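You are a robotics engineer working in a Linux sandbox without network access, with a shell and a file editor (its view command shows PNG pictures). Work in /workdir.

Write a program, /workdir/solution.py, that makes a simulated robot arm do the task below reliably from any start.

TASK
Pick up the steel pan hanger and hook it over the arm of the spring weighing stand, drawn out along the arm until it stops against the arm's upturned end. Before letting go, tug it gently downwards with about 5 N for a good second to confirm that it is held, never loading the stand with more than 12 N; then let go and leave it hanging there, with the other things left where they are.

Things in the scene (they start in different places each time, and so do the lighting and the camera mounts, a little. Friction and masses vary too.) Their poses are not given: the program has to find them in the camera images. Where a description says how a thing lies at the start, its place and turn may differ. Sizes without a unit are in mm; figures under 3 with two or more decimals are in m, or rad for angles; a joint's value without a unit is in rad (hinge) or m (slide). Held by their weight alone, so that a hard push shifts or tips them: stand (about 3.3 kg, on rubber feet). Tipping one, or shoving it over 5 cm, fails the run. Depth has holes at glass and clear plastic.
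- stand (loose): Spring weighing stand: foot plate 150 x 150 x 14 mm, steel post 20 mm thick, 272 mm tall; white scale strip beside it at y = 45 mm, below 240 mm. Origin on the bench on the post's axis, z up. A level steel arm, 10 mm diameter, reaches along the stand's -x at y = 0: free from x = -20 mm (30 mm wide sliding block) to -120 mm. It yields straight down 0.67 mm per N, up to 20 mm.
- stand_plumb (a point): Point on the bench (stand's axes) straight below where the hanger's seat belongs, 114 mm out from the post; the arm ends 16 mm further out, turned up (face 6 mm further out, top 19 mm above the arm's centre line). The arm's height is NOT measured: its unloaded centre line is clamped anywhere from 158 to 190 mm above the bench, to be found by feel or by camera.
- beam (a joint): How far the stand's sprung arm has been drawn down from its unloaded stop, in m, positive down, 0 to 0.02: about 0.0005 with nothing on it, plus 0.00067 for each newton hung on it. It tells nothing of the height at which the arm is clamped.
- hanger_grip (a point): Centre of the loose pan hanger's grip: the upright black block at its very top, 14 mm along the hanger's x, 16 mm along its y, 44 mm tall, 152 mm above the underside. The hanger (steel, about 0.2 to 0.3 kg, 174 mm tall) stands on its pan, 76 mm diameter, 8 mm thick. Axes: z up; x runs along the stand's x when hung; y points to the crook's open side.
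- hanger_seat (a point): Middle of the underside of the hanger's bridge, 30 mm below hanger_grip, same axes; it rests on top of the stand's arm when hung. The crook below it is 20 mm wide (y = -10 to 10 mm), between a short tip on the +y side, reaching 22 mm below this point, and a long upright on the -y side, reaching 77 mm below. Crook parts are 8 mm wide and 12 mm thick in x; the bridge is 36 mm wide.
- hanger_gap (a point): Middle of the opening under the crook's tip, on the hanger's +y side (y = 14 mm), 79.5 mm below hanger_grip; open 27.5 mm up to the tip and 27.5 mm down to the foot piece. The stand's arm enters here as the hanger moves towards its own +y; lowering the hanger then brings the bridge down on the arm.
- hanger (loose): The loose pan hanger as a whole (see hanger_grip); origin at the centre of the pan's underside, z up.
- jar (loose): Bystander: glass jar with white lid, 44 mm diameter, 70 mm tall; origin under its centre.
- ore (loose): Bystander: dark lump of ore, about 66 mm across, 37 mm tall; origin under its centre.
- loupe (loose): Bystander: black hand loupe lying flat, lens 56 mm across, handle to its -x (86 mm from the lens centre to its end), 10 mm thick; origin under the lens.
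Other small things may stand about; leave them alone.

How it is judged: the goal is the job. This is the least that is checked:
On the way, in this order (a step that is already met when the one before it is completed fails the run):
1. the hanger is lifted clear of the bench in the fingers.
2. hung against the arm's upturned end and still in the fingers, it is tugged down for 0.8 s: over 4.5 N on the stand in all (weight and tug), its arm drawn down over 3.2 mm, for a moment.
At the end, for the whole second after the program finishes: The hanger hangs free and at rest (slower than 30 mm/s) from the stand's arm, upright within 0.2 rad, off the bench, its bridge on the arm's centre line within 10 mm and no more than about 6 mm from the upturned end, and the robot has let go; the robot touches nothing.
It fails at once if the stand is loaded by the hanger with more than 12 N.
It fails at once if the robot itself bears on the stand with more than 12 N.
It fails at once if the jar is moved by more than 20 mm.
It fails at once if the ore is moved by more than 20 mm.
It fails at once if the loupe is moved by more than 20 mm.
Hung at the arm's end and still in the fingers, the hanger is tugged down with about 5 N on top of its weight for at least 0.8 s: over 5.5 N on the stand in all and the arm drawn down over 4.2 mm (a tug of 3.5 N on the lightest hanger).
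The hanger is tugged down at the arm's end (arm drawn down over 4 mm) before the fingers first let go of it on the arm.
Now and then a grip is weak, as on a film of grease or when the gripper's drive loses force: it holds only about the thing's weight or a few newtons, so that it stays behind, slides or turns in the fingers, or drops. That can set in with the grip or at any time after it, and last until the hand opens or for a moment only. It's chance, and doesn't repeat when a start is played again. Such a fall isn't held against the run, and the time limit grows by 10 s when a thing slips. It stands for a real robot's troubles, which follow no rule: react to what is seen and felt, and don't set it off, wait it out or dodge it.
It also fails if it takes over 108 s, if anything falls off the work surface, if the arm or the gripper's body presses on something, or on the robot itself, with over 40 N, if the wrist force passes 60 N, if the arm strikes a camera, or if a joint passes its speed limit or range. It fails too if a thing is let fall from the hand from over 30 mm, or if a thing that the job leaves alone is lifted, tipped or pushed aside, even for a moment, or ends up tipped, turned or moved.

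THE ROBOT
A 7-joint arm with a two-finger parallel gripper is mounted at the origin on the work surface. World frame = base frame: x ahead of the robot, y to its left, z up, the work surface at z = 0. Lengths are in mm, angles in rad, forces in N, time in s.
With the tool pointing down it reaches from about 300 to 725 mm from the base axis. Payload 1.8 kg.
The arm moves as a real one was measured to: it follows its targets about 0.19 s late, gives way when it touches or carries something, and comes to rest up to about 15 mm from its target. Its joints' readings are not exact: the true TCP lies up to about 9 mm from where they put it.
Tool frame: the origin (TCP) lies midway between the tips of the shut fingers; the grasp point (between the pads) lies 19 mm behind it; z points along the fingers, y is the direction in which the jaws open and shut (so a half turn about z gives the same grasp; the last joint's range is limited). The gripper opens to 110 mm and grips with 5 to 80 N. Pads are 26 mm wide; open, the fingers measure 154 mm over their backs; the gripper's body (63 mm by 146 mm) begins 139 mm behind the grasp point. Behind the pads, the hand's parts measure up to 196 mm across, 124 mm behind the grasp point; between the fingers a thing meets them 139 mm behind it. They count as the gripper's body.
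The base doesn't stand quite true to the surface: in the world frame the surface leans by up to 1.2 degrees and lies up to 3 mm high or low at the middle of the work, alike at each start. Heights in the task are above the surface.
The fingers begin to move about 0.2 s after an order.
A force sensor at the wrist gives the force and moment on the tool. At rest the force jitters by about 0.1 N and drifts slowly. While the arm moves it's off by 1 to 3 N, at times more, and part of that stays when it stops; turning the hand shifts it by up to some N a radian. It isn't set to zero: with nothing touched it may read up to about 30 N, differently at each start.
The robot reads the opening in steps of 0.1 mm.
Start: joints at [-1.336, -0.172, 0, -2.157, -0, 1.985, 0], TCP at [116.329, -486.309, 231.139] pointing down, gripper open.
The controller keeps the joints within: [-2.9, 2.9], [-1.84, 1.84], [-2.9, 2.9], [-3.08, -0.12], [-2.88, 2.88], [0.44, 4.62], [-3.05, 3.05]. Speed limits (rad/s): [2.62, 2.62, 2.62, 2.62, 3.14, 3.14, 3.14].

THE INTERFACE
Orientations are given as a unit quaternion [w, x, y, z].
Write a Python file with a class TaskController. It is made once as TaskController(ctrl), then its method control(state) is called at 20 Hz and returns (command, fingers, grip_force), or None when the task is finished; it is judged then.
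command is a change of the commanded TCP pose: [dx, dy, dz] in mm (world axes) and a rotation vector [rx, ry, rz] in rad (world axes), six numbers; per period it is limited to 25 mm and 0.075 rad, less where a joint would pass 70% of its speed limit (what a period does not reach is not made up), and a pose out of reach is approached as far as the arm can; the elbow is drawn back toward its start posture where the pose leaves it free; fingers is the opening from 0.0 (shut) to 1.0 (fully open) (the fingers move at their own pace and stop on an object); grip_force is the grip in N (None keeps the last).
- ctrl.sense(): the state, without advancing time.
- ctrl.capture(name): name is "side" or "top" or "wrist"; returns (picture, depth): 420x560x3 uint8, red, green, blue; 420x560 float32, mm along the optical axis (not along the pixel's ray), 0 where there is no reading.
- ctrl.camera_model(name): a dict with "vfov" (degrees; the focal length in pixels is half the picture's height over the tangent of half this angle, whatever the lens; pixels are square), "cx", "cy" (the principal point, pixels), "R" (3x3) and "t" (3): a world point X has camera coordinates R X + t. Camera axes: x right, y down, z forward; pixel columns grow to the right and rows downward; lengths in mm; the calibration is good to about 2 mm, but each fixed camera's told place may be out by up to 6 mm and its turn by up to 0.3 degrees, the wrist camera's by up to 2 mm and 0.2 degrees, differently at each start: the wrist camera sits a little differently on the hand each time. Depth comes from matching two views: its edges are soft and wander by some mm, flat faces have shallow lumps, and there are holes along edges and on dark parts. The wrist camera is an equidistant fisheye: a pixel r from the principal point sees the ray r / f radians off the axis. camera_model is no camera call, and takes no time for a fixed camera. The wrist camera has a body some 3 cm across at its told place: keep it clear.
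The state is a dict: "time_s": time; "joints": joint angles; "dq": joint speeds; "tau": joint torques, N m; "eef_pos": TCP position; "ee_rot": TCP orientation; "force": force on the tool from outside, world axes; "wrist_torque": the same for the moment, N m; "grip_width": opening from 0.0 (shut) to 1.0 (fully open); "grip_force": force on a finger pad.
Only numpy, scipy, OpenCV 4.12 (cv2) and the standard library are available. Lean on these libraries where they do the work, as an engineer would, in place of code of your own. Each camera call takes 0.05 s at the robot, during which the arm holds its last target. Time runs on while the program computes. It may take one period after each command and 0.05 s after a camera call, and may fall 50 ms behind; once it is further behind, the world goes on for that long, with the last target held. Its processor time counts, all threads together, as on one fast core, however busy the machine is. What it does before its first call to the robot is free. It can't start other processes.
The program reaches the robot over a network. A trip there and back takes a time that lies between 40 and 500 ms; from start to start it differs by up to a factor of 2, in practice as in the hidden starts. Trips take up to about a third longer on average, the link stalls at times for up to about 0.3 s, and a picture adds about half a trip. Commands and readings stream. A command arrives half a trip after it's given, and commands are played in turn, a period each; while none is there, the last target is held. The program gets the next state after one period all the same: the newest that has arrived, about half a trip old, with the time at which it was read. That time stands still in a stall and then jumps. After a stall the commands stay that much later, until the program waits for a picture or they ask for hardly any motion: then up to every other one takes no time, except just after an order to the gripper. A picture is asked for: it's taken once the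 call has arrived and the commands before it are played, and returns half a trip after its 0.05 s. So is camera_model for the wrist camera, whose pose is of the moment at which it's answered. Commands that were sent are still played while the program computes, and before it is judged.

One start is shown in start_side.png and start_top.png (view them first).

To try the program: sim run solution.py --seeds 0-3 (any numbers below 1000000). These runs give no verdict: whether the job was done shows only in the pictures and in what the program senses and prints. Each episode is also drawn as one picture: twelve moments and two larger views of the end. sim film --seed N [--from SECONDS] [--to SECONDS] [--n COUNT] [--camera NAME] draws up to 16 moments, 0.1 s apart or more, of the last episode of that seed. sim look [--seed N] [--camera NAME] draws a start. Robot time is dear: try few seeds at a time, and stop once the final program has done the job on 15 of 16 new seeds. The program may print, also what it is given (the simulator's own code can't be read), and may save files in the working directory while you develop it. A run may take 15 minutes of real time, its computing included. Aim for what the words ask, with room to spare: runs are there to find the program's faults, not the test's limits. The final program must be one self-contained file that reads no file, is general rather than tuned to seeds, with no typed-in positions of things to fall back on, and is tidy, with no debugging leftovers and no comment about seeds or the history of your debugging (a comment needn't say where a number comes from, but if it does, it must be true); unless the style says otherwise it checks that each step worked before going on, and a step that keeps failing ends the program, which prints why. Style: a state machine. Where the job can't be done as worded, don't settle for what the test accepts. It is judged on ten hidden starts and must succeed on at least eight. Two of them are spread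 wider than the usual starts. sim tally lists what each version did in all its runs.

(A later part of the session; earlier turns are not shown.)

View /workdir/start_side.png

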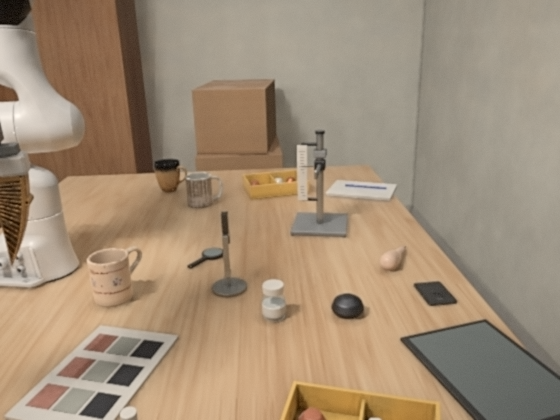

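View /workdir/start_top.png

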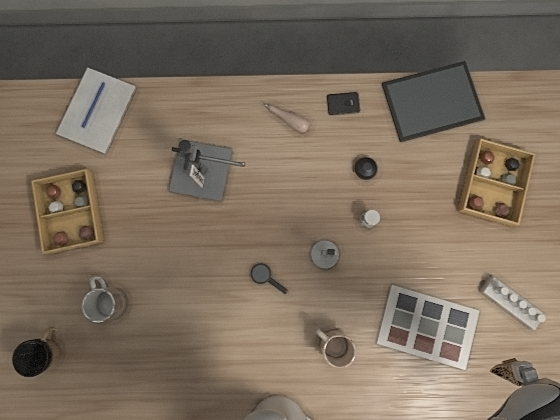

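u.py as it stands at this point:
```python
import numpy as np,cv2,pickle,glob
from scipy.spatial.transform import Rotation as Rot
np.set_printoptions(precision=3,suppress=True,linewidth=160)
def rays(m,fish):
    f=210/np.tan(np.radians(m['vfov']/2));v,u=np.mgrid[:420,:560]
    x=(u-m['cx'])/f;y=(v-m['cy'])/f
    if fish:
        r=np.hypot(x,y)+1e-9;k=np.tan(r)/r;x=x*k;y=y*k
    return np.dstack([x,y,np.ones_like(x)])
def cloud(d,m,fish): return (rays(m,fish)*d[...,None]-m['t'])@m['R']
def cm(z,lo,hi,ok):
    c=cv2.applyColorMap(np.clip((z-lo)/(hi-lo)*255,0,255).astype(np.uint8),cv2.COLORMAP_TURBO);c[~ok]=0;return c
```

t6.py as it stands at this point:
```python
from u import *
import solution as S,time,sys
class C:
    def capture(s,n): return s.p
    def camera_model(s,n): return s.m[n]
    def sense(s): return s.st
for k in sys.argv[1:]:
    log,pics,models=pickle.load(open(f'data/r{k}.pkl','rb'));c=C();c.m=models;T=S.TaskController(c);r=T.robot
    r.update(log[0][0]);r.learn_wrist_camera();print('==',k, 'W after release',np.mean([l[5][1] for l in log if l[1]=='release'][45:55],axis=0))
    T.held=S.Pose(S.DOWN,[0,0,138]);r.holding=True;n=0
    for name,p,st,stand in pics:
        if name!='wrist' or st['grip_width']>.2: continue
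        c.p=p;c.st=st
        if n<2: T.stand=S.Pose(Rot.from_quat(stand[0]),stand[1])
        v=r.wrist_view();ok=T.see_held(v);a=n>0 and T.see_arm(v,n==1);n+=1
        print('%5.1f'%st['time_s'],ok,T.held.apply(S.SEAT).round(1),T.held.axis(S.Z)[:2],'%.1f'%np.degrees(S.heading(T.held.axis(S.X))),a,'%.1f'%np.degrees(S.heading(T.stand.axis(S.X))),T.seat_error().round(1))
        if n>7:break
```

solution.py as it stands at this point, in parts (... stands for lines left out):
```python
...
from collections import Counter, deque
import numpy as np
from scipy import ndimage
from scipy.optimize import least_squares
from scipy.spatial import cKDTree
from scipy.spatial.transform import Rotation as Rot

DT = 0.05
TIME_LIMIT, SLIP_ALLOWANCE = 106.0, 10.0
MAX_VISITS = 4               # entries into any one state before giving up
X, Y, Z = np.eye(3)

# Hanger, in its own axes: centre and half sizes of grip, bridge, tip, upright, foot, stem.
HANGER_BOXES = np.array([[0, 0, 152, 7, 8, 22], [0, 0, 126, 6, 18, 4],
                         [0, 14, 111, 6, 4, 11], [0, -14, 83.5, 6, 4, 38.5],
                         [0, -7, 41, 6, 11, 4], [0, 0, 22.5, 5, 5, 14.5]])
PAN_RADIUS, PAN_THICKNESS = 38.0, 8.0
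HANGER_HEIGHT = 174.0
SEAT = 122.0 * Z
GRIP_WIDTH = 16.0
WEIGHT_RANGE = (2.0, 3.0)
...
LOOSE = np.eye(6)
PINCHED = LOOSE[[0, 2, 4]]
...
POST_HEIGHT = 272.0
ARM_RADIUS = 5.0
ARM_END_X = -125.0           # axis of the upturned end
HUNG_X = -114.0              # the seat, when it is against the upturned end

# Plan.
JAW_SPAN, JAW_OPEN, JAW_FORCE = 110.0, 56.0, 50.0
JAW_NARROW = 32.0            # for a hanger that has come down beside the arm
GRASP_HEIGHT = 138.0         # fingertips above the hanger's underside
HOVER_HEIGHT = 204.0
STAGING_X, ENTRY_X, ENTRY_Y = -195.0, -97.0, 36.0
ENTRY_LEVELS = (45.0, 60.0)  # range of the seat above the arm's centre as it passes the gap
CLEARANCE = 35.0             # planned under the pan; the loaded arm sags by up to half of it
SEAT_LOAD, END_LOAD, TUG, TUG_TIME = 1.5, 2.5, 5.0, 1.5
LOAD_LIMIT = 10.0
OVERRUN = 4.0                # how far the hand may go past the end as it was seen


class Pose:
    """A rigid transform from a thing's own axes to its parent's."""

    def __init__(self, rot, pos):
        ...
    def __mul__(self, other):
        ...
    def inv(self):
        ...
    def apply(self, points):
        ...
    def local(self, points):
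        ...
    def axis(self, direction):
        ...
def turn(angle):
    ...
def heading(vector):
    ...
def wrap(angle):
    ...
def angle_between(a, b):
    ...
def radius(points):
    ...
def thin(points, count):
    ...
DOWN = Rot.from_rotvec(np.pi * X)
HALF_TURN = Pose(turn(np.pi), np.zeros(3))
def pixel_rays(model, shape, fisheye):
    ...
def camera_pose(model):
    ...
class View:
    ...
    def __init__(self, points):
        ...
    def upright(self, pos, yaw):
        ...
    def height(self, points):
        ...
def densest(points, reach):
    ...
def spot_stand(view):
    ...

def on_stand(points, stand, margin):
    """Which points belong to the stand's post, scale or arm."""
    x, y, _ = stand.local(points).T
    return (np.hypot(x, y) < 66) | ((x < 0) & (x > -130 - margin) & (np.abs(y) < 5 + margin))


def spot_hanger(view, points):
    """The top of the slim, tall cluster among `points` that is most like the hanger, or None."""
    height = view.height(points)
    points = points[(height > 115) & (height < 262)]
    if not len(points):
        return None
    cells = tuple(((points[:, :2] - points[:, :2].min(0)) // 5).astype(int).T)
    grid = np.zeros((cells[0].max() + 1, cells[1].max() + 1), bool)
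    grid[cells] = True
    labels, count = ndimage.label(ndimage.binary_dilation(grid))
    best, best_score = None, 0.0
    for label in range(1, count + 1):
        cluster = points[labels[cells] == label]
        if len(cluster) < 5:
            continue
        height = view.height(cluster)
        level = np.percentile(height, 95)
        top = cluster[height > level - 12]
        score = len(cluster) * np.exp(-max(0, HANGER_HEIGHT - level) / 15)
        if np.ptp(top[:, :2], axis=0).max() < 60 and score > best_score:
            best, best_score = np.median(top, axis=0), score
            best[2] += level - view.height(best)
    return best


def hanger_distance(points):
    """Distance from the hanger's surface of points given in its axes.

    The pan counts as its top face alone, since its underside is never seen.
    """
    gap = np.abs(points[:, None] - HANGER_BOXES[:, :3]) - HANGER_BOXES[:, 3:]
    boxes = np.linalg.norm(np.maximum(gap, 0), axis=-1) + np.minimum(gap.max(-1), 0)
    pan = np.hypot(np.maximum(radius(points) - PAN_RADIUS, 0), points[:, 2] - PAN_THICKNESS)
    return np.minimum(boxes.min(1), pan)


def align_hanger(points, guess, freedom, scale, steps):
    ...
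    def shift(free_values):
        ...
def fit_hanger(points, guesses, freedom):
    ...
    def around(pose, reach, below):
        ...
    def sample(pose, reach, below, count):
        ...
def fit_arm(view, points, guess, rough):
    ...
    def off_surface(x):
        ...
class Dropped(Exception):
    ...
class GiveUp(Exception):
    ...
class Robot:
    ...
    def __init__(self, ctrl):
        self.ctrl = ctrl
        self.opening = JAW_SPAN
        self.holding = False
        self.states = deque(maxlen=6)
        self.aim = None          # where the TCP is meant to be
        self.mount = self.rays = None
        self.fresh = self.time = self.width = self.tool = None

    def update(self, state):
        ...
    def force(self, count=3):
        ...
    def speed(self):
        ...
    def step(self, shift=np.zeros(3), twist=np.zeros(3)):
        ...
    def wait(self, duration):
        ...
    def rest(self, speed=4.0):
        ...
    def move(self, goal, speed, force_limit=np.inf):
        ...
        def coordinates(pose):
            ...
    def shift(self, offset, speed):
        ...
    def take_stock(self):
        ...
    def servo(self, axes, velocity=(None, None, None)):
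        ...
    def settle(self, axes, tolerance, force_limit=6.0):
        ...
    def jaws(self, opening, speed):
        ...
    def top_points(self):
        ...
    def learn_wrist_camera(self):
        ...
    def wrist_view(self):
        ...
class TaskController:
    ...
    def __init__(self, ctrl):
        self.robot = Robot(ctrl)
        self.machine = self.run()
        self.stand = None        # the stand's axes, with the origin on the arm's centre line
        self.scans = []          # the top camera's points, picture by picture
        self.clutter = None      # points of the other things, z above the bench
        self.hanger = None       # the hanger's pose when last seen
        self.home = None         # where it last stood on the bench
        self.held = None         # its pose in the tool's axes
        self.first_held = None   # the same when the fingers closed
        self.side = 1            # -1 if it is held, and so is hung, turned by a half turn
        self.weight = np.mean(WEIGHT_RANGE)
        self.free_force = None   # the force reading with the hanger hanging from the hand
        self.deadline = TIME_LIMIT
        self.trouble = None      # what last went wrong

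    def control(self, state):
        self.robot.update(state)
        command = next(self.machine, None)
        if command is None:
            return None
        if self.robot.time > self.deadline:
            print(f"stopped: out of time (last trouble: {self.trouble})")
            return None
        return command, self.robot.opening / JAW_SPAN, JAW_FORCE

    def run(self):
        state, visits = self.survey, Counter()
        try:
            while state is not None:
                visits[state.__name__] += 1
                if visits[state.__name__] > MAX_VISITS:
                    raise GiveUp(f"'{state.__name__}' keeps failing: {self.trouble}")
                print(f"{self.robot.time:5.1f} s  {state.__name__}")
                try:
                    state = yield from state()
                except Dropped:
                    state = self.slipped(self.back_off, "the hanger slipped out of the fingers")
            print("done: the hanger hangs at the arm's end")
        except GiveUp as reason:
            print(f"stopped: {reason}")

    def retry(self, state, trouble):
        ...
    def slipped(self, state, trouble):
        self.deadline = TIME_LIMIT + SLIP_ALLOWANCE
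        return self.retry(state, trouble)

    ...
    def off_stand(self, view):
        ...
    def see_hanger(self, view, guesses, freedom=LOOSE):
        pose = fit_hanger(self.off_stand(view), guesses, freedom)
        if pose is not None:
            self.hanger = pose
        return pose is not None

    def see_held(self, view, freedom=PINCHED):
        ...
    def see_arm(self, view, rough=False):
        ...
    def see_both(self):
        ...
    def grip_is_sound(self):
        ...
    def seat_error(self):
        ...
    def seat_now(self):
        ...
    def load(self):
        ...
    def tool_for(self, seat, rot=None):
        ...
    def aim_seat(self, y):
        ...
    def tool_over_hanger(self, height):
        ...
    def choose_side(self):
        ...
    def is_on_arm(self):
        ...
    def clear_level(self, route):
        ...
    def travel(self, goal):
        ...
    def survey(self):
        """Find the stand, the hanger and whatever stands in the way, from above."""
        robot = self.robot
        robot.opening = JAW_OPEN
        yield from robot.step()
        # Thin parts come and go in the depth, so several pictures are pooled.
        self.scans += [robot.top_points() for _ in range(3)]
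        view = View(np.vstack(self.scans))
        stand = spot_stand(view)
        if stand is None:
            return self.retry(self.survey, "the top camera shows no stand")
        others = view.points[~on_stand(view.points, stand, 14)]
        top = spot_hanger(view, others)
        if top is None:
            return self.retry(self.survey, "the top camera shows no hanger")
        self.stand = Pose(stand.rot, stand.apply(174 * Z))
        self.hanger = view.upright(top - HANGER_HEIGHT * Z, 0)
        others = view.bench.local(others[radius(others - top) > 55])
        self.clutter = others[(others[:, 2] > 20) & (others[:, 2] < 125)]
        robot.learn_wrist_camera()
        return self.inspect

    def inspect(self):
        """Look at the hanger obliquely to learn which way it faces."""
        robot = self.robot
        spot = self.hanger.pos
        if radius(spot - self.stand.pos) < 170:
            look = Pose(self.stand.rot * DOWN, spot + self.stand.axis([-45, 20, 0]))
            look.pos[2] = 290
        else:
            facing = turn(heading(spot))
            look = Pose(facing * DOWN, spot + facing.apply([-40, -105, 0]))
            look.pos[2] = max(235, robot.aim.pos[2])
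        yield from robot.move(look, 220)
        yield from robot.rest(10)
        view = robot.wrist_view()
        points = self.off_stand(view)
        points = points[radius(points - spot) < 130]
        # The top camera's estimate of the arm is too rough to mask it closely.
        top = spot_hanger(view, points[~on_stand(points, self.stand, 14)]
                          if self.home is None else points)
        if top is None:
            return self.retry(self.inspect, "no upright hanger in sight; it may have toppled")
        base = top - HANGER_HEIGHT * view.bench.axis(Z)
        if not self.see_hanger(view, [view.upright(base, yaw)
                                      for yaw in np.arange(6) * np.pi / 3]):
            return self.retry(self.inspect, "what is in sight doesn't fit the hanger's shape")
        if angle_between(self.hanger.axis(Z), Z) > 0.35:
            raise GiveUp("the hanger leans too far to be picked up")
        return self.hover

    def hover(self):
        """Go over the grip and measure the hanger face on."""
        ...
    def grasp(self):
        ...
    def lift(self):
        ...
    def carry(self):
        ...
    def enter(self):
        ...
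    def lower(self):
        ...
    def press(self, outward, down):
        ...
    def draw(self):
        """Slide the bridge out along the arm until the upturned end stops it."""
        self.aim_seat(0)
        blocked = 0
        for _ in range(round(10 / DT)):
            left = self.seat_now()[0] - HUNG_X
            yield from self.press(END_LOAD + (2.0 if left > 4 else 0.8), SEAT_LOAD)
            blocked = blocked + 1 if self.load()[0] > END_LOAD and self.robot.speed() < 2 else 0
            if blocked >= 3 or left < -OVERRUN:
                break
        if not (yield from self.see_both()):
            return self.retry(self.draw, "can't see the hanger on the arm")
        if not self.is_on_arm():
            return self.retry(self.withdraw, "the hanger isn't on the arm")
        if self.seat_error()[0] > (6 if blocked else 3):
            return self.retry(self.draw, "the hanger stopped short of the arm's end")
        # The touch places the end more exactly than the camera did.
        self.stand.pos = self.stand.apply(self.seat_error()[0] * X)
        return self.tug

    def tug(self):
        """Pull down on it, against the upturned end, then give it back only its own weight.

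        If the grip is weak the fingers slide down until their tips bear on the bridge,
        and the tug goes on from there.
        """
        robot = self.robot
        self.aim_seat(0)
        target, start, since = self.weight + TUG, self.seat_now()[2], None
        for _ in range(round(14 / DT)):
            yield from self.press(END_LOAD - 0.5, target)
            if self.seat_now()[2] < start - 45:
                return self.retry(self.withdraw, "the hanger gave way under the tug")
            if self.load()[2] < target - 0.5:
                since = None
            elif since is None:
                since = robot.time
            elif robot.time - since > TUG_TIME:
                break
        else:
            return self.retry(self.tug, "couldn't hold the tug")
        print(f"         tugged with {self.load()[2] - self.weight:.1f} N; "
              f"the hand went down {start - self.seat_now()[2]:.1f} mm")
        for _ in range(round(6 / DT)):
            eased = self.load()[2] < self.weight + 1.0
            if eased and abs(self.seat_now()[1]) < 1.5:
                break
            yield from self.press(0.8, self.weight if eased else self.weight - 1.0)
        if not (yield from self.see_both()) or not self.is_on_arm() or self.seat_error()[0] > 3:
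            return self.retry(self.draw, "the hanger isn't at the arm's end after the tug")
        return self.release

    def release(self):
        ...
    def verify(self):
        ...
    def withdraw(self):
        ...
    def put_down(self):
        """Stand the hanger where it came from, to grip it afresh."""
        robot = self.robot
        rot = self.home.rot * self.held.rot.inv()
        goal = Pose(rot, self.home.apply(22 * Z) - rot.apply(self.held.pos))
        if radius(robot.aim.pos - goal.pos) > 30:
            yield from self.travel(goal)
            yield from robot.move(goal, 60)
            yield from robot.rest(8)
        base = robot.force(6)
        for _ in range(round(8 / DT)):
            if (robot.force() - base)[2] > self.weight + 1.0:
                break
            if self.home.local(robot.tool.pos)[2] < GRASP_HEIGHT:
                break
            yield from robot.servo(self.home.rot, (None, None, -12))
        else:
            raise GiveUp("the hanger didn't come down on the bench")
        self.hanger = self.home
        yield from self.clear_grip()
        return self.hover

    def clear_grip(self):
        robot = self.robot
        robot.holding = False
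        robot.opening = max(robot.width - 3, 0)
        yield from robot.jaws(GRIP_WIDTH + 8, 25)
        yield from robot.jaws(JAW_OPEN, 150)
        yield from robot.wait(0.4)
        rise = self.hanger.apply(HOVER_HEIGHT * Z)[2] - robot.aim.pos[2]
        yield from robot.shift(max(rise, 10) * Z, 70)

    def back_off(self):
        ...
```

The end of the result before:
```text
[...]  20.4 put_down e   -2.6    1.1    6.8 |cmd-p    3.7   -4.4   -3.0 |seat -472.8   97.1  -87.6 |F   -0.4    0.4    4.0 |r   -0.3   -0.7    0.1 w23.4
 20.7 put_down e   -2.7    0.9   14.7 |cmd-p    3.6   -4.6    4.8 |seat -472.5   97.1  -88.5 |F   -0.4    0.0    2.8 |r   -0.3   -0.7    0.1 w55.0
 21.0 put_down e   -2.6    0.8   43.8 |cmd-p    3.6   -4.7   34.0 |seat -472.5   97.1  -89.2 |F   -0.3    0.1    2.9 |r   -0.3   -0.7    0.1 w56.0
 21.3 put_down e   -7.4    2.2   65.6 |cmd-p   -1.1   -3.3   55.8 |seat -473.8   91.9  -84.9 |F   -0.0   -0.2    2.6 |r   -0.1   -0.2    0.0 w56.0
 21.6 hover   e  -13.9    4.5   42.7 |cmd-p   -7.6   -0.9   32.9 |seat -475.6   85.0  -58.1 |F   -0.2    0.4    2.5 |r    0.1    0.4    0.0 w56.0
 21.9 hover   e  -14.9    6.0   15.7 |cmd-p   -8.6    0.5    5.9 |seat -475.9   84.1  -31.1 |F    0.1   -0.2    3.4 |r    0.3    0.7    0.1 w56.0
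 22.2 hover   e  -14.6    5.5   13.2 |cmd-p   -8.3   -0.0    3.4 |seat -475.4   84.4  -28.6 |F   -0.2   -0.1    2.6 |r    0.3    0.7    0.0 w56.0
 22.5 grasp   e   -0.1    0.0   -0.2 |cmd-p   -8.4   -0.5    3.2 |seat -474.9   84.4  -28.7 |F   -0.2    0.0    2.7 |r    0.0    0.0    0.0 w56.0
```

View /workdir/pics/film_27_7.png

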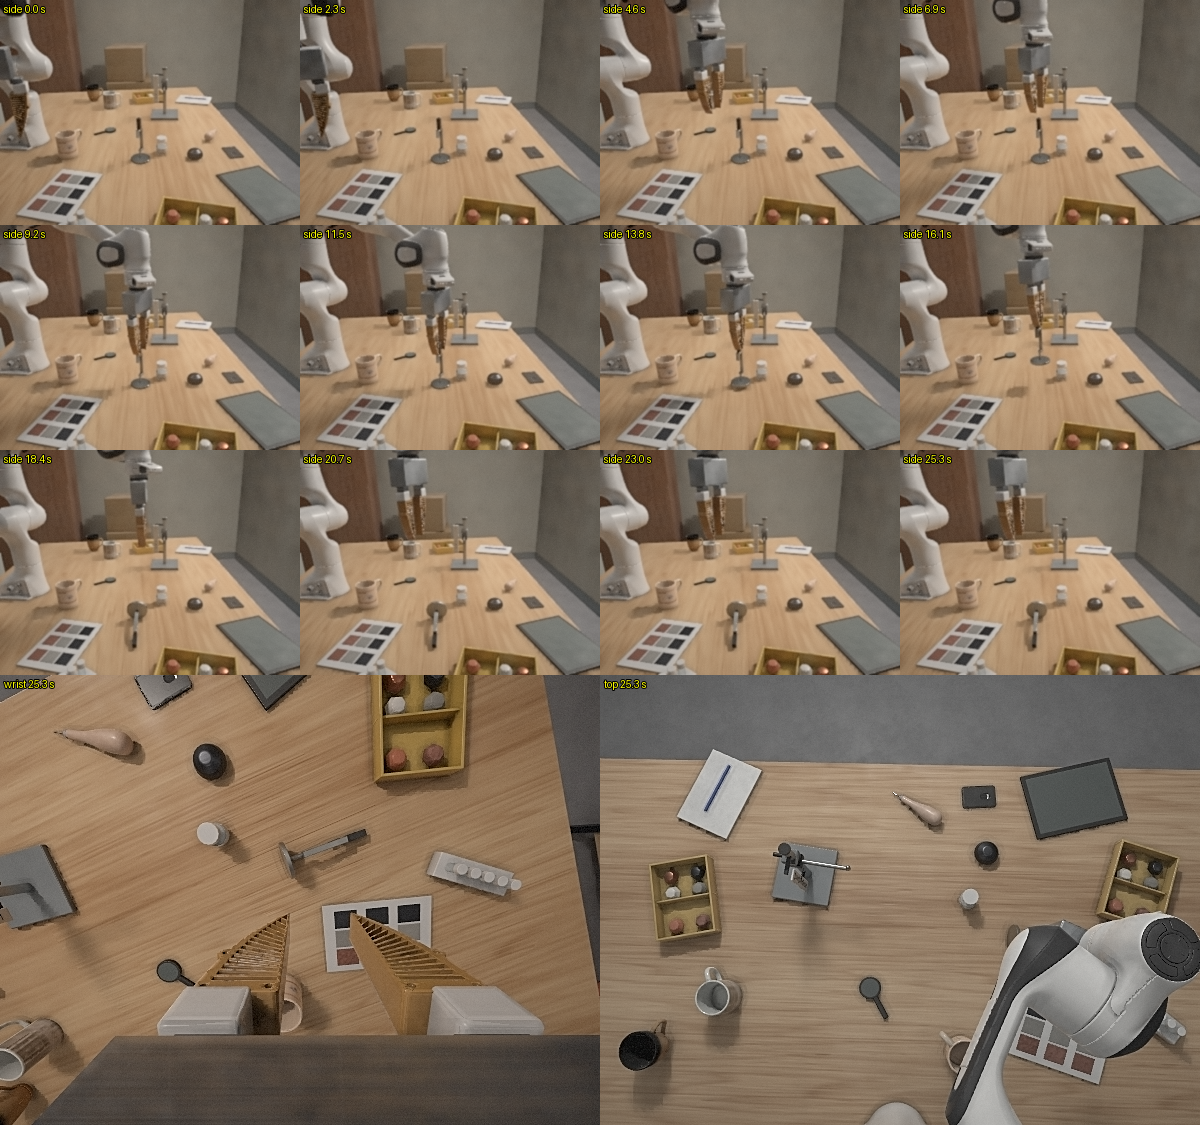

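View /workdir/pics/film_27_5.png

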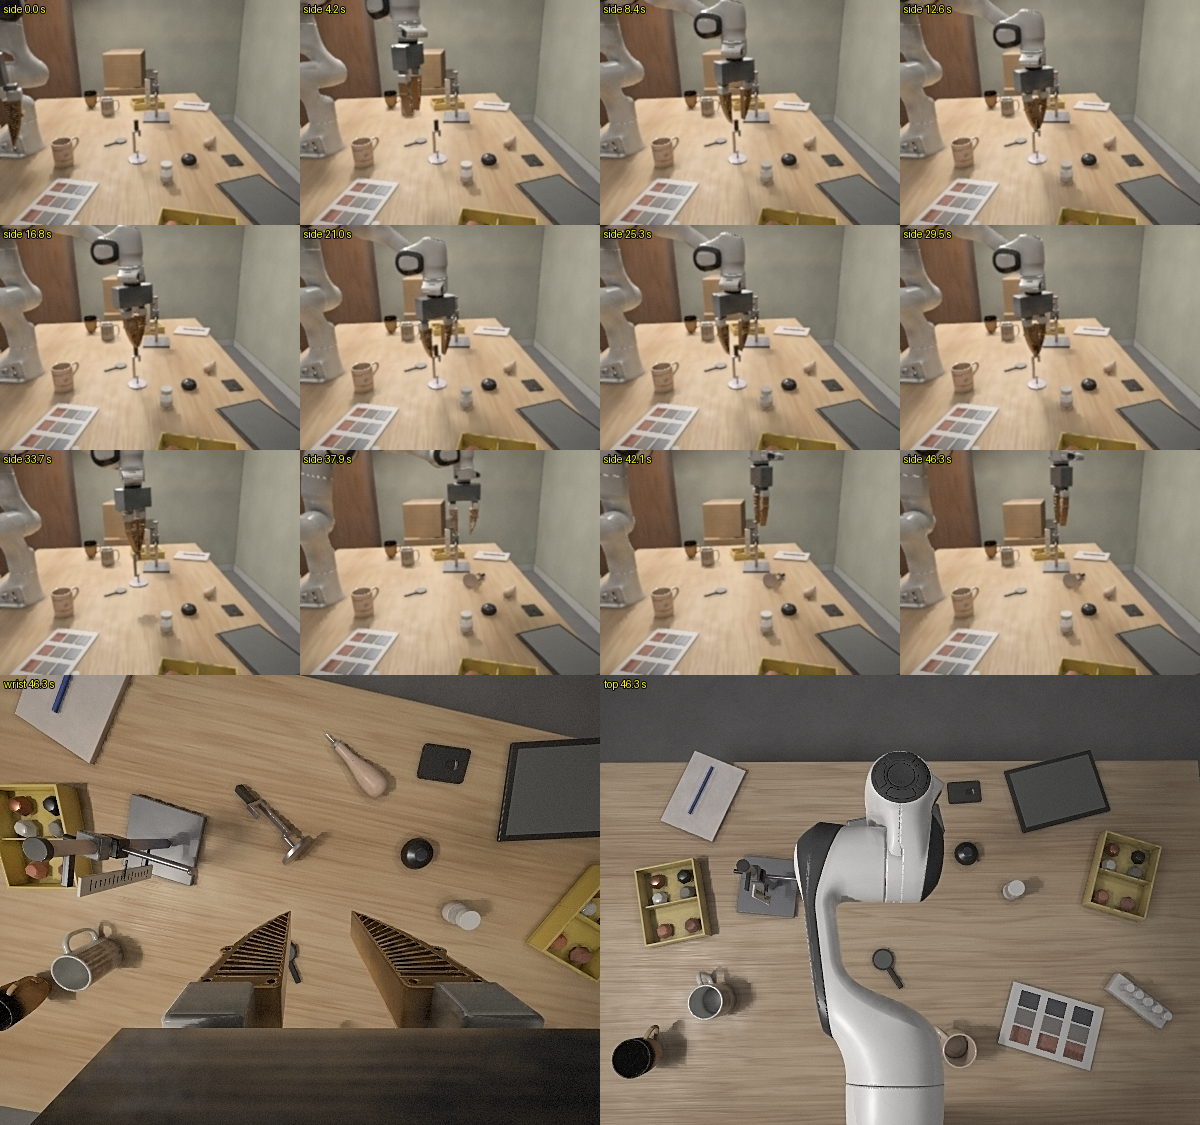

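```bash
cd /workdir; python3 - <<'E'
exec(open('ed.py').read())
rep("MAX_VISITS = 4 ","MAX_VISITS = 5 ")
rep("JAW_NARROW = 32.0            # for a hanger that has come down beside the arm\n","JAW_NARROW = 32.0            # for a hanger that has come down beside the arm\nPIVOT_FORCE = 9.0            # a grip so light that the hanger turns in it\n")
rep("OVERRUN = 4.0 ","OVERRUN = 3.0 ")
between("def spot_hanger","def hanger_distance",'''def clusters(points):
    """The groups of points that hang together as seen from above."""
    if not len(points):
        return []
    cells = tuple(((points[:, :2] - points[:, :2].min(0)) // 5).astype(int).T)
    grid = np.zeros((cells[0].max() + 1, cells[1].max() + 1), bool)
    grid[cells] = True
    labels, count = ndimage.label(ndimage.binary_dilation(grid))
    groups = (points[labels[cells] == label] for label in range(1, count + 1))
    return [group for group in groups if len(group) >= 5]


def spot_hanger(view, points):
    """The top of the slim, tall cluster among `points` that is most like the hanger, or None."""
    height = view.height(points)
    best, best_score = None, 0.0
    for cluster in clusters(points[(height > 115) & (height < 262)]):
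        height = view.height(cluster)
        level = np.percentile(height, 95)
        top = cluster[height > level - 12]
        score = len(cluster) * np.exp(-max(0, HANGER_HEIGHT - level) / 15)
        if np.ptp(top[:, :2], axis=0).max() < 60 and score > best_score:
            best, best_score = np.median(top, axis=0), score
            best[2] += level - view.height(best)
    return best


def spot_toppled(view, points):
    """A hanger on its side: a pose on the bench under its top, x towards its pan; or None."""
    points = view.bench.local(points)
    for rim in clusters(points[(points[:, 2] > 58) & (points[:, 2] < 85)]):
        if len(rim) < 30 or np.linalg.eigvalsh(np.cov(rim[:, :2].T))[0] > 6 ** 2:
            continue                     # not the thin edge of an upturned pan
        pan = np.median(rim, axis=0) * (X + Y)
        shank = points[(points[:, 2] > 8) & (points[:, 2] < 58)] - pan
        shank = thin(shank[(radius(shank) > 45) & (radius(shank) < 120)], 500)
        if len(shank) < 50:
            continue
        frame = Pose(turn(heading(densest(shank[:, :2] / radius(shank)[:, None], 0.2).mean(0))), pan)
        local = frame.local(points)
        grip = local[(local[:, 0] > 138) & (local[:, 0] < 195) & (np.abs(local[:, 1]) < 40)
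                     & (local[:, 2] > 9) & (local[:, 2] < 32)]
        if len(grip) < 60:
            continue
        grip = grip[np.abs(grip[:, 1] - np.median(grip[:, 1])) < 14]
        if len(grip) < 60:
            continue
        top = np.array([np.percentile(grip[:, 0], 97), np.median(grip[:, 1]), 0])
        if abs(radius(top) - HANGER_HEIGHT) < 16:
            return view.bench * frame * Pose(turn(heading(-top)), top)
    return None


''')
rep("        self.opening = JAW_SPAN\n","        self.opening = JAW_SPAN\n        self.grip = JAW_FORCE\n")
rep("self.robot.opening / JAW_SPAN, JAW_FORCE","self.robot.opening / JAW_SPAN, self.robot.grip")
rep("        self.deadline = TIME_LIMIT\n","        self.end_load = None     # how hard it is kept against the upturned end in the tug\n        self.toppled = None      # where it lies, if it has fallen over\n        self.visits = Counter()\n        self.deadline = TIME_LIMIT\n")
rep("state, visits = self.survey, Counter()","state = self.survey")
s=s.replace(" visits[state"," self.visits[state")
between("    def inspect(self)","        base = top - HANGER",'''    def inspect(self):
        """Look at the hanger obliquely to learn which way it faces; from elsewhere each time."""
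        robot = self.robot
        spot = self.hanger.pos
        facing = turn(heading(spot))
        offset = LOOK_OFFSETS[(self.visits["inspect"] - 1) % len(LOOK_OFFSETS)]
        place = (spot + facing.apply(offset)) * (X + Y)
        place *= np.clip(radius(place), 330, 660) / radius(place)
        level = LOOK_HEIGHT
        if self.visits["inspect"] > 1 or radius(place - self.stand.pos) < 190:
            level = POST_HEIGHT + 35
            yield from robot.shift(max(level - robot.aim.pos[2], 0) * Z, 150)
        yield from robot.move(Pose(facing * DOWN, place + level * Z), 220)
        yield from robot.rest(10)
        view = robot.wrist_view()
        points = self.off_stand(view)
        near = points[radius(points - spot) < 150]
        if self.held is None or self.visits["enter"] == 0:
            near = near[~on_stand(near, self.stand, 22)]     # the arm's place is still rough
        top = spot_hanger(view, near)
        if top is None:
            self.toppled = spot_toppled(view, points)
            if self.toppled is not None:
                return self.retry(self.stand_up, "the hanger has toppled")
            return self.retry(self.inspect, "no hanger in sight")
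''')
rep("if self.held is None or self.visits[\"enter\"] == 0:","if not self.visits[\"enter\"]:")
rep("HOVER_HEIGHT = 204.0\n","HOVER_HEIGHT, LOOK_HEIGHT = 204.0, 235.0\nLOOK_OFFSETS = ([-40, -105, 0], [-110, -60, 0], [-30, 110, 0])   # outwards and to the left\n")
between("        blocked = 0\n","        return self.tug\n",'''        before, blocked = self.held.apply(SEAT), 0
        for _ in range(round(10 / DT)):
            left = self.seat_now()[0] - HUNG_X
            yield from self.press(END_LOAD + (2.0 if left > 6 else 0.8), SEAT_LOAD)
            blocked = blocked + 1 if self.load()[0] > END_LOAD and self.robot.speed() < 2 else 0
            if blocked >= 3 or left < -OVERRUN:
                break
        if not (yield from self.see_both()):
            return self.retry(self.draw, "can't see the hanger on the arm")
        if not self.is_on_arm():
            return self.retry(self.withdraw, "the hanger isn't on the arm")
        if self.seat_error()[0] > 6:
            return self.retry(self.draw, "the hanger stopped short of the arm's end")
        # The touch places the end more exactly than the camera did.
        self.stand.pos = self.stand.apply(self.seat_error()[0] * X)
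        # In a weak grip the stop shows as the hanger staying behind the hand.
        stayed = abs(self.held.apply(SEAT)[0] - before[0]) > 2
        if not blocked and not stayed:
            return self.retry(self.draw, "felt no stop at the arm's end")
        self.end_load = 0.6 if stayed else END_LOAD - 0.5
''')
rep("self.press(END_LOAD - 0.5, target)","self.press(self.end_load, target)")
rep("self.press(0.8, self.weight if","self.press(0.6, self.weight if")
between("            if (robot.force() - base)[2] > self.weight + 1.0:","            yield from robot.servo(self.home","""            clearance = self.home.local((robot.tool * self.held).pos)[2]
            if (robot.force() - base)[2] > self.weight + 1.0 or clearance < -2:
                break
""")
rep("        yield from robot.wait(0.4)\n        rise","        yield from robot.wait(0.4)\n        robot.take_stock()\n        rise")
rep("    def clear_grip(self):\n",'''    def stand_up(self):
        """Pinch the toppled hanger's grip lightly and swing it up over the rim of its pan."""
        robot = self.robot

        def over_grip(height):
            outward = self.toppled.axis(X) @ self.toppled.pos > 0
            return self.toppled * Pose(turn(0 if outward else np.pi) * DOWN, [16, 0, height])

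        hand = [[x, y, 0] for x in range(-40, 200, 10) for y in range(-90, 91, 10)]
        if on_stand(self.toppled.apply(hand), self.stand, 5).any():
            raise GiveUp("the toppled hanger lies too near the stand to be reached")
        yield from robot.move(over_grip(robot.aim.pos[2]), 180)
        yield from robot.move(over_grip(130), 150)
        yield from robot.rest(8)
        view = robot.wrist_view()
        self.toppled = spot_toppled(view, self.off_stand(view)) or self.toppled
        robot.opening = JAW_NARROW + 10
        robot.take_stock()
        if not ((yield from robot.move(over_grip(14), 70, 8.0))
                and (yield from robot.settle(self.toppled.rot, [3, 3, 5]))):
            return self.retry(self.back_off, "the hand didn't get to the toppled hanger")
        base = robot.force(6)
        for _ in range(round(4 / DT)):
            if (robot.force() - base)[2] > 2 or self.toppled.local(robot.tool.pos)[2] < 4:
                break
            yield from robot.servo(self.toppled.rot, (None, None, -7))
        robot.grip = PIVOT_FORCE
        yield from robot.jaws(0, 45)
        yield from robot.wait(0.5)
        if robot.width > GRIP_WIDTH / 2:
            reach = np.hypot(HANGER_HEIGHT - 16, PAN_RADIUS)
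            angles = np.linspace(0.05, np.arccos(-PAN_RADIUS / reach), 90)
            arc = reach * np.c_[-np.cos(angles), 0 * angles, np.sin(angles)]
            for shift in self.toppled.axis(np.diff(arc, axis=0)):
                robot.aim = Pose(robot.aim.rot, robot.aim.pos + shift)
                yield from robot.step(shift)
            yield from robot.rest()
        robot.grip = JAW_FORCE
        self.hanger = view.upright(self.toppled.apply((16 + 162 + PAN_RADIUS) * X), 0)
        return self.back_off

    def clear_grip(self):
''')
rep("self.toppled.apply((16 + 162 + PAN_RADIUS) * X)","self.toppled.apply((HANGER_HEIGHT + PAN_RADIUS) * X)")
rep("        robot.grip = JAW_FORCE\n        self.hanger =","        self.hanger =")
rep("        yield from robot.wait(0.4)\n        robot.take_stock()","        yield from robot.wait(0.4)\n        robot.grip = JAW_FORCE\n        robot.take_stock()")
s=s.replace("[16, 0, height]","[PINCH, 0, height]").replace("HANGER_HEIGHT - 16, PAN","HANGER_HEIGHT - PINCH, PAN")
rep("PIVOT_FORCE = 9.0            # a grip so light that the hanger turns in it\n","PIVOT_FORCE = 9.0            # a grip so light that a toppled hanger turns in it\nPINCH = 16.0                 # how far from its top a toppled hanger is taken\n")
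save()
E
cat > t7.py <<'E'
from u import *
import solution as S,time,sys
class C:
    def capture(s,n): return s.p
    def camera_model(s,n): return s.m[n]
    def sense(s): return s.st
for k in sys.argv[1:]:
    log,pics,models=pickle.load(open(f'data/r{k}.pkl','rb'));c=C();c.m=models;T=S.TaskController(c);r=T.robot
    r.update(log[0][0]);r.learn_wrist_camera();print('==',k)
    for name,p,st,stand in pics:
        if name!='wrist' or st['grip_width']<.2: continue
        c.p=p;c.st=st;T.stand=S.Pose(Rot.from_quat(stand[0]),stand[1])
        v=r.wrist_view();t=time.time();P=T.off_stand(v);q=S.spot_toppled(v,P)
        N=P[~S.on_stand(P,T.stand,22)]
        print(st['time_s'],q and (q.pos,np.degrees(S.heading(q.axis(S.X))),T.stand.local(q.pos)),S.spot_hanger(v,N),time.time()-t)
E
python3 t7.py 1116 1078 3677
```

```text
== 1116
4.7 None [ 489.036 -165.186  174.203] 0.030035972595214844
7.1417 None [ 490.625 -163.884  176.11 ] 0.023541688919067383
23.0 None [ 489.734 -165.242  176.122] 0.023621559143066406
41.65 (array([750.835, 167.012,   2.475]), np.float64(-124.76970796383637), array([-135.728, -154.401, -172.576])) None 0.049794673919677734
43.15 (array([751.144, 167.54 ,   2.41 ]), np.float64(-124.88089963175275), array([-135.19 , -154.692, -172.646])) [535.865 328.214 189.908] 0.04000520706176758
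44.65 (array([750.379, 167.306,   2.333]), np.float64(-124.6429164006755), array([-135.449, -153.936, -172.72 ])) [613.058 375.593 152.543] 0.03904461860656738
== 1078
4.275 None [ 488.096 -222.534  175.349] 0.028539419174194336
6.625 None [ 491.622 -220.096  177.64 ] 0.028923511505126953
20.9667 (array([ 458.798, -465.097,    5.327]), np.float64(84.74156870000131), array([-710.552,  159.834, -166.336])) None 0.05215620994567871
22.4 (array([ 460.857, -464.061,    5.26 ]), np.float64(86.18296372581072), array([-709.484,  157.792, -166.425])) [ 375.769 -354.516  200.859] 0.030757665634155273
23.825 (array([ 460.425, -462.051,    5.181]), np.float64(85.65687399367181), array([-707.482,  158.257, -166.514])) None 0.029889583587646484
== 3677
4.275 None [ 499.351 -207.136  173.912] 0.038787841796875
6.9417 None [ 502.199 -205.002  176.203] 0.03526186943054199
76.9667 None [505.545  96.852 141.103] 0.02635359764099121
78.9 None None 0.03496980667114258
80.3083 None None 0.033365488052368164
81.7333 None None 0.029765605926513672
```

```bash
cd /workdir; python3 - <<'E'
exec(open('ed.py').read())
rep("def spot_hanger(view, points):","def spot_hanger(view, points, least_count):")
rep("if np.ptp(top[:, :2], axis=0).max() < 60 and score > best_score:","slim = np.ptp(top[:, :2], axis=0).max() < 60\n        if slim and len(cluster) >= least_count and score > best_score:")
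rep("spot_hanger(view, others)","spot_hanger(view, others, 12)")
between("        top = spot_hanger(view, near)","        if angle_between(self.hanger.axis(Z), Z) > 0.35",'''        top = spot_hanger(view, near, 100)
        if top is None or not self.see_hanger(
                view, [view.upright(top - HANGER_HEIGHT * view.bench.axis(Z), yaw)
                       for yaw in np.arange(6) * np.pi / 3]):
            self.toppled = spot_toppled(view, points)
            if self.toppled is not None:
                return self.retry(self.stand_up, "the hanger has toppled")
            return self.retry(self.inspect, "no hanger in sight")
''')
between("        hand = [[x, y, 0]","        yield from robot.move(over_grip(robot",'''        if not 300 < radius(self.toppled.pos) < 740:
            raise GiveUp("the toppled hanger lies out of reach")
        swept = [[x, y, 0] for x in range(-20, 220, 10) for y in range(-90, 91, 10)
                 if x < 130 or abs(y) < 40]
        if on_stand(self.toppled.apply(swept), self.stand, 5).any():
            raise GiveUp("the toppled hanger lies too near the stand for the hand")
''')
save()
E
sed -i "s/^PLAN=.*/PLAN={1116:('carry',1.6,1.0,22),1078:('carry',1.0,0.15,16.6),147:('tug',0.5,99,15.9),3677:('draw',0.5,99,15.9),2035:('carry',1.8,1.0,22)}/" fault.py
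cat solution.py tail.py fault.py > devf.py; sim run devf.py --seeds 5,7,9,10 > o.txt; cut -c1-170 o.txt
```

```text
seed 5: ran (25.55 s, 0.38 s of it while the program computed)
  peaks (forces smoothed over 0.04 s; joint_speed as a share of its limit): {'wrist_N': 3.76, 'joint_speed': 0.44}
  printed:
      0.0 s  survey
      0.0 s  inspect
          H True 4.7 [ 489.2 -163.7   -0.7] yaw -53 lean 0.5 seat_tool [ 49.6 -96.6 113.3] ax [ 0.002 -0.008] err [-358.8   96.4  -55.7] w 56.0
      4.7 s  hover
          H True 7.1 [ 490.  -164.5    1. ] yaw -56 lean 0.4 seat_tool [ 8.2 -0.  80.5] ax [-0.02  -0.008] err [-359.1   95.8  -54. ] w 56.0
      7.1 s  grasp
     13.2 s  lift
          H True 15.3 [ 491.2 -163.8   29.5] yaw -55 lean 0.6 seat_tool [-2.6  0.6 17.2] ax [ 0.005 -0.002] err [-357.5   96.7  -25.6] w 13.7
     15.3 s  carry
             the hanger slipped out of the fingers
     18.6 s  back_off
     21.1 s  inspect
             the hanger has toppled
     24.1 s  stand_up
    stopped: the toppled hanger lies out of reach
    id 1116
seed 7: ran (90.44 s, 0.77 s of it while the program computed)
  peaks (forces smoothed over 0.04 s; joint_speed as a share of its limit): {'wrist_N': 5.49, 'joint_speed': 0.42}
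  printed:
      0.0 s  survey
      0.0 s  inspect
          H True 4.3 [ 487.  -222.3    0.7] yaw 152 lean 0.2 seat_tool [  45.6 -100.7  111.3] ax [ 0.003 -0.011] err [-350.8  134.2  -55.7] w 56.0
      4.3 s  hover
          H True 6.6 [ 489.5 -223.1    3.2] yaw 155 lean 0.3 seat_tool [ 8.7  4.6 79.8] ax [-0.013 -0.012] err [-351.5  132.2  -53.3] w 56.0
      6.6 s  grasp
     12.7 s  lift
          H True 14.9 [ 491.5 -225.5   31.7] yaw 154 lean 0.8 seat_tool [ 0.1  0.  17.6] ax [0.005 0.003] err [-352.5  131.8  -24.8] w 13.6
     14.9 s  carry
             the hanger slipped out of the fingers
     16.7 s  back_off
     19.2 s  inspect
             the hanger has toppled
     21.8 s  stand_up
     37.1 s  back_off
     39.2 s  inspect
          H True 42.6 [ 638.9 -141.2    4.8] yaw -18 lean 0.3 seat_tool [ 23.3   1.  181.8] ax [-0.    -0.021] err [-267.3  -15.   -53.3] w 56.0
     42.6 s  hover
          H True 45.1 [ 638.6 -138.5    4.9] yaw -16 lean 0.3 seat_tool [ 6.3 -1.1 85.6] ax [ 0.001 -0.018] err [-264.2  -15.   -53.3] w 56.0
     45.1 s  grasp
     48.9 s  lift
          H True 51.0 [ 647.  -141.9   28.8] yaw -15 lean 0.9 seat_tool [-0.8 -0.8 17.2] ax [ 0.006 -0.006] err [-265.8  -21.8  -29.4] w 12.5
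     51.0 s  carry
          H True 55.4 [666.5  44.4 106. ] yaw 89 lean 2.0 seat_tool [-0.6 -0.8 17.2] ax [ 0.008 -0.006] err [-84.5 -38.   46.4] w 12.5
          A True [638.5 238.9 170.6] yaw 82.2 h 168.6 err [-78.2 -52.1  48.2] W 2.50
     55.4 s  enter
          H True 60.2 [626.4 140.3 103.1] yaw 82 lean 1.7 seat_tool [-0.3 -0.8 17.3] ax [-0.003 -0.006] err [15.9 -3.  47.9] w 12.5
          A True [639.2 238.8 174. ] yaw 82.3 h 168.5 err [16.2 -2.2 44.9] W 2.50
     60.2 s  lower
          H True 66.5 [630.4 139.1  56.5] yaw 82 lean 0.4 seat_tool [-0.6 -0.8 17.2] ax [ 0.003 -0.006] err [15.8 -1.4 -1.7] w 12.5
          A True [638.1 239.  172.6] yaw 82.2 h 166.9 err [15.9 -2.6 -0.1] W 2.50
     66.5 s  draw
          H True 72.2 [625.8 133.7  57.3] yaw 82 lean 2.7 seat_tool [ 1.1 -0.8 17.3] ax [-0.037 -0.005] err [3.4 0.5 0.5] w 12.5
          A True [638. 239. 173.] yaw 82.2 h 167.7 err [3.4 0.4 0.1] W 2.50
     72.2 s  tug
             tugged with 5.3 N; the hand went down 5.9 mm
          H True 82.1 [627.4 134.5  56.1] yaw 82 lean 2.9 seat_tool [ 2.  -0.8 16.8] ax [-0.048 -0.005] err [ 0.7 -0.5 -1.2] w 12.6
          A True [638.3 242.3 172.1] yaw 82.5 h 166.8 err [ 0.7 -0.2 -0.3] W 2.50
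     82.1 s  release
     85.9 s  verify
          H True 87.0 [626. 126.  56.] yaw 83 lean 0.5 seat_tool [ 1.6  1.6 82.8] ax [-0.003 -0.002] err [-2.  -1.  -0.3] w 56.0
          H True 87.6 [625.7 126.5  56.1] yaw 83 lean 0.6 seat_tool [ 1.8  1.5 82.7] ax [-0.005 -0.001] err [-1.8 -0.9 -0.2] w 56.0
          H True 88.1 [625.8 127.2  56. ] yaw 84 lean 0.7 seat_tool [ 1.9  1.4 82.7] ax [-0.01  -0.001] err [-1.6 -0.9 -0.2] w 56.0
          H True 88.7 [626.1 126.2  56. ] yaw 84 lean 0.5 seat_tool [ 1.6  1.7 82.8] ax [-0.005 -0.002] err [-2.  -1.1 -0.3] w 56.0
          A True [639.6 242.1 171.9] yaw 82.5 h 166.7 err [-2.   0.2 -0.2] W 2.50
             seat -2.0 mm from the end, 0.2 mm across; lean 0.009 rad
    done: the hanger hangs at the arm's end
    id 1078
seed 9: ran (58.2 s, 0.57 s of it while the program computed)
  peaks (forces smoothed over 0.04 s; joint_speed as a share of its limit): {'wrist_N': 5.06, 'joint_speed': 0.31}
  printed:
      0.0 s  survey
      0.0 s  inspect
          H True 4.7 [ 543.2 -301.8    2.1] yaw -153 lean 0.2 seat_tool [ 32.6 -88.  110.5] ax [ 0.003 -0.023] err [-306.5  139.5  -57.4] w 56.0
      4.7 s  hover
          H True 7.2 [ 545.2 -301.8    4.3] yaw -153 lean 0.3 seat_tool [ 2.8  9.7 80. ] ax [ 0.001 -0.012] err [-307.1  137.3  -55.3] w 56.0
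      7.2 s  grasp
     13.2 s  lift
          H True 15.4 [ 549.  -304.3   32.5] yaw -154 lean 0.9 seat_tool [ 2.4  1.2 17.6] ax [-0.007  0.015] err [-309.1  135.5  -27.1] w 12.5
     15.4 s  carry
          H True 19.6 [576.2 -53.3 112.1] yaw -73 lean 1.6 seat_tool [ 2.5  1.2 17.5] ax [-0.009  0.015] err [-81.1  36.1  51.1] w 12.5
          A True [555.5 135.7 183.4] yaw 101.5 h 180.5 err [-76.9  16.5  42.6] W 2.61
     19.6 s  enter
          H True 24.7 [570.5  45.2 107. ] yaw -79 lean 1.0 seat_tool [ 2.4  1.2 17.6] ax [-0.009  0.015] err [21.8  6.2 39.1] w 12.5
          A True [556.8 136.  185.8] yaw 101.0 h 180.4 err [21.8  6.6 36.9] W 2.61
     24.7 s  lower
          H True 29.6 [578.4  44.5  69.2] yaw -78 lean 0.1 seat_tool [ 2.4  1.2 17.4] ax [-0.012  0.015] err [21.7 -1.8 -1.1] w 12.5
          A True [556.7 135.9 184.6] yaw 101.1 h 179.3 err [21.7 -1.8  0.3] W 2.61
     29.6 s  draw
          H True 36.5 [581.5  33.4  69.4] yaw -78 lean 3.7 seat_tool [ 5.6  1.3 17.6] ax [-0.079  0.013] err [ 2.4 -2.6  0. ] w 12.5
          A True [557.  136.  184.3] yaw 100.8 h 179.4 err [ 2.4 -2.9  0.3] W 2.61
     36.5 s  tug
             tugged with 5.3 N; the hand went down 17.2 mm
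          H True 49.7 [580.3  25.1  68.6] yaw -79 lean 0.4 seat_tool [7.7 1.5 7. ] ax [-0.007  0.015] err [ 0.5 -0.6 -0.3] w 15.9
          A True [556.  138.3 183.9] yaw 101.0 h 179.1 err [ 0.5 -0.8  0.1] W 2.61
     49.7 s  release
     53.5 s  verify
          H True 54.7 [582.   23.1  68.1] yaw -77 lean 0.4 seat_tool [ 8.3  4.3 75.1] ax [-0.008  0.007] err [-1.8 -1.  -0.5] w 56.0
          H True 55.2 [582.7  22.9  68.2] yaw -78 lean 0.5 seat_tool [ 8.1  4.5 75. ] ax [-0.007  0.003] err [-2.  -1.3 -0.4] w 56.0
          H True 55.8 [583.1  23.1  68.1] yaw -80 lean 0.6 seat_tool [ 7.9  4.6 75.1] ax [-0.009  0.001] err [-2.1 -1.4 -0.5] w 56.0
          H True 56.4 [582.4  22.6  68.2] yaw -80 lean 0.5 seat_tool [ 8.1  4.3 75. ] ax [-0.006  0.004] err [-2.  -1.1 -0.4] w 56.0
          A True [555.7 138.2 183.2] yaw 101.2 h 178.4 err [-2.  -0.9  0.1] W 2.61
             seat -2.0 mm from the end, -0.9 mm across; lean 0.009 rad
    done: the hanger hangs at the arm's end
    id 147
seed 10: ran (61.42 s, 0.63 s of it while the program computed)
  peaks (forces smoothed over 0.04 s; joint_speed as a share of its limit): {'wrist_N': 6.13, 'joint_speed': 0.38}
  printed:
      0.0 s  survey
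      0.0 s  inspect
          H True 4.3 [ 499.4 -206.9   -1. ] yaw -23 lean 0.0 seat_tool [ 43.4 -96.  113.5] ax [-0.002 -0.012] err [-174.2   43.9  -54.5] w 56.0
      4.3 s  hover
          H True 7.1 [ 500.6 -207.3    1.2] yaw -19 lean 0.5 seat_tool [ 7.7  5.  80.1] ax [-0.005 -0.015] err [-174.6   42.2  -52.3] w 56.0
      7.1 s  grasp
     13.0 s  lift
          H True 15.2 [ 502.9 -210.    30.5] yaw -18 lean 1.3 seat_tool [-0.1 -1.2 17.4] ax [ 0.003 -0.007] err [-174.3   41.7  -23.1] w 13.3
     15.2 s  carry
          H True 19.4 [ 584.5 -123.6  106.5] yaw 85 lean 1.5 seat_tool [-0.1 -1.2 17.3] ax [ 0.003 -0.007] err [-85.1 -31.3  51.9] w 13.3
          A True [574.4  68.7 173.9] yaw 79.2 h 175.3 err [-75.1 -44.2  46.1] W 2.37
     19.4 s  enter
          H True 24.1 [551.7 -25.6  96.1] yaw 79 lean 1.9 seat_tool [ 0.1 -1.2 17.4] ax [-0.001 -0.006] err [17.7  2.1 37.8] w 13.3
          A True [575.4  68.5 176.5] yaw 78.9 h 175.2 err [17.8  2.6 35.3] W 2.37
     24.1 s  lower
          H True 29.8 [559.  -27.7  59.1] yaw 79 lean 0.0 seat_tool [ 0.2 -1.2 17.4] ax [ 0.    -0.006] err [17.8 -0.2 -1.7] w 13.3
          A True [575.   68.6 175.4] yaw 78.9 h 173.8 err [17.9 -0.8 -0.4] W 2.37
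     29.8 s  draw
          H True 35.5 [557.2 -39.9  59. ] yaw 79 lean 1.5 seat_tool [ 9.5 -1.4 21.9] ax [-0.025 -0.006] err [ 2.4 -0.7 -0.7] w 15.9
          A True [574.9  68.6 174.8] yaw 79.3 h 173.8 err [ 2.4  0.  -0.2] W 2.37
     35.5 s  tug
             tugged with 5.4 N; the hand went down 19.7 mm
          H True 46.9 [557.9 -41.6  58.3] yaw 79 lean 0.6 seat_tool [13.2 -1.5  8.4] ax [-0.005 -0.006] err [ 0.9 -0.6 -0.9] w 15.9
          A True [575.4  70.9 174.4] yaw 79.1 h 173.5 err [ 0.9 -0.8 -0.4] W 2.37
     46.9 s  release
     50.8 s  verify
          H True 52.0 [550.1 -43.1  58.5] yaw 82 lean 4.9 seat_tool [13.1  9.2 71.9] ax [0.    0.086] err [-1.4 -5.2 -0.6] w 56.0
          H True 52.4 [551.3 -43.1  58.4] yaw 80 lean 4.4 seat_tool [13.1  9.2 72. ] ax [-0.001  0.076] err [-1.4 -5.1 -0.6] w 56.0
          H True 52.9 [561.2 -44.4  58.7] yaw 80 lean 0.5 seat_tool [13.4  9.  71.5] ax [-0.006 -0.006] err [-1.1 -5.  -0.1] w 56.0
          H True 53.5 [559.1 -44.5  58.7] yaw 79 lean 0.5 seat_tool [13.4  8.9 71.5] ax [-0.     0.008] err [-1.  -4.8 -0.1] w 56.0
          H True 54.0 [554.3 -43.7  58.4] yaw 81 lean 3.0 seat_tool [13.3  9.3 71.8] ax [0.    0.053] err [-1.2 -5.3 -0.4] w 56.0
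          H True 54.7 [550.  -42.9  58.5] yaw 79 lean 5.1 seat_tool [13.2  9.4 72. ] ax [-0.001  0.089] err [-1.3 -5.3 -0.6] w 56.0
          H True 55.2 [548.3 -41.9  58.5] yaw 79 lean 5.8 seat_tool [13.2  9.  72.1] ax [-0.005  0.102] err [-1.3 -5.  -0.7] w 56.0
          H True 55.9 [551.  -42.5  58.4] yaw 80 lean 4.5 seat_tool [13.4  9.1 72. ] ax [-0.003  0.08 ] err [-1.1 -5.1 -0.6] w 56.0
          H True 56.5 [553.9 -42.9  58.5] yaw 79 lean 3.2 seat_tool [13.5  9.2 71.8] ax [-0.004  0.056] err [-1.  -5.2 -0.4] w 56.0
          H True 57.1 [554.8 -44.   58.4] yaw 81 lean 2.7 seat_tool [12.8  9.2 71.8] ax [-0.002  0.047] err [-1.6 -5.2 -0.4] w 56.0
          H True 57.8 [557.9 -45.1  58.6] yaw 80 lean 1.2 seat_tool [13.2  9.4 71.6] ax [0.004 0.022] err [-1.3 -5.4 -0.2] w 56.0
          H True 58.4 [558.3 -44.   58.5] yaw 80 lean 1.1 seat_tool [13.4  9.2 71.7] ax [-0.003  0.019] err [-1.  -5.1 -0.3] w 56.0
          H True 59.0 [559.3 -44.   58.5] yaw 79 lean 0.7 seat_tool [13.3  9.2 71.7] ax [-0.006  0.011] err [-1.1 -5.2 -0.3] w 56.0
          H True 59.7 [558.6 -43.1  58.4] yaw 79 lean 1.2 seat_tool [13.3  9.  71.7] ax [-0.012  0.017] err [-1.1 -5.  -0.3] w 56.0
          A True [575.6  70.9 174.4] yaw 79.4 h 173.6 err [-1.2 -4.3 -0.5] W 2.37
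             seat -1.2 mm from the end, -4.3 mm across; lean 0.021 rad
    done: the hanger hangs at the arm's end
    id 3677
seed 5 drawn, picture: /workdir/pics/film_31_5.png
seed 7 drawn, picture: /workdir/pics/film_31_7.png
seed 9 drawn, picture: /workdir/pics/film_31_9.png
seed 10 drawn, picture: /workdir/pics/film_31_10.png
4 run
```

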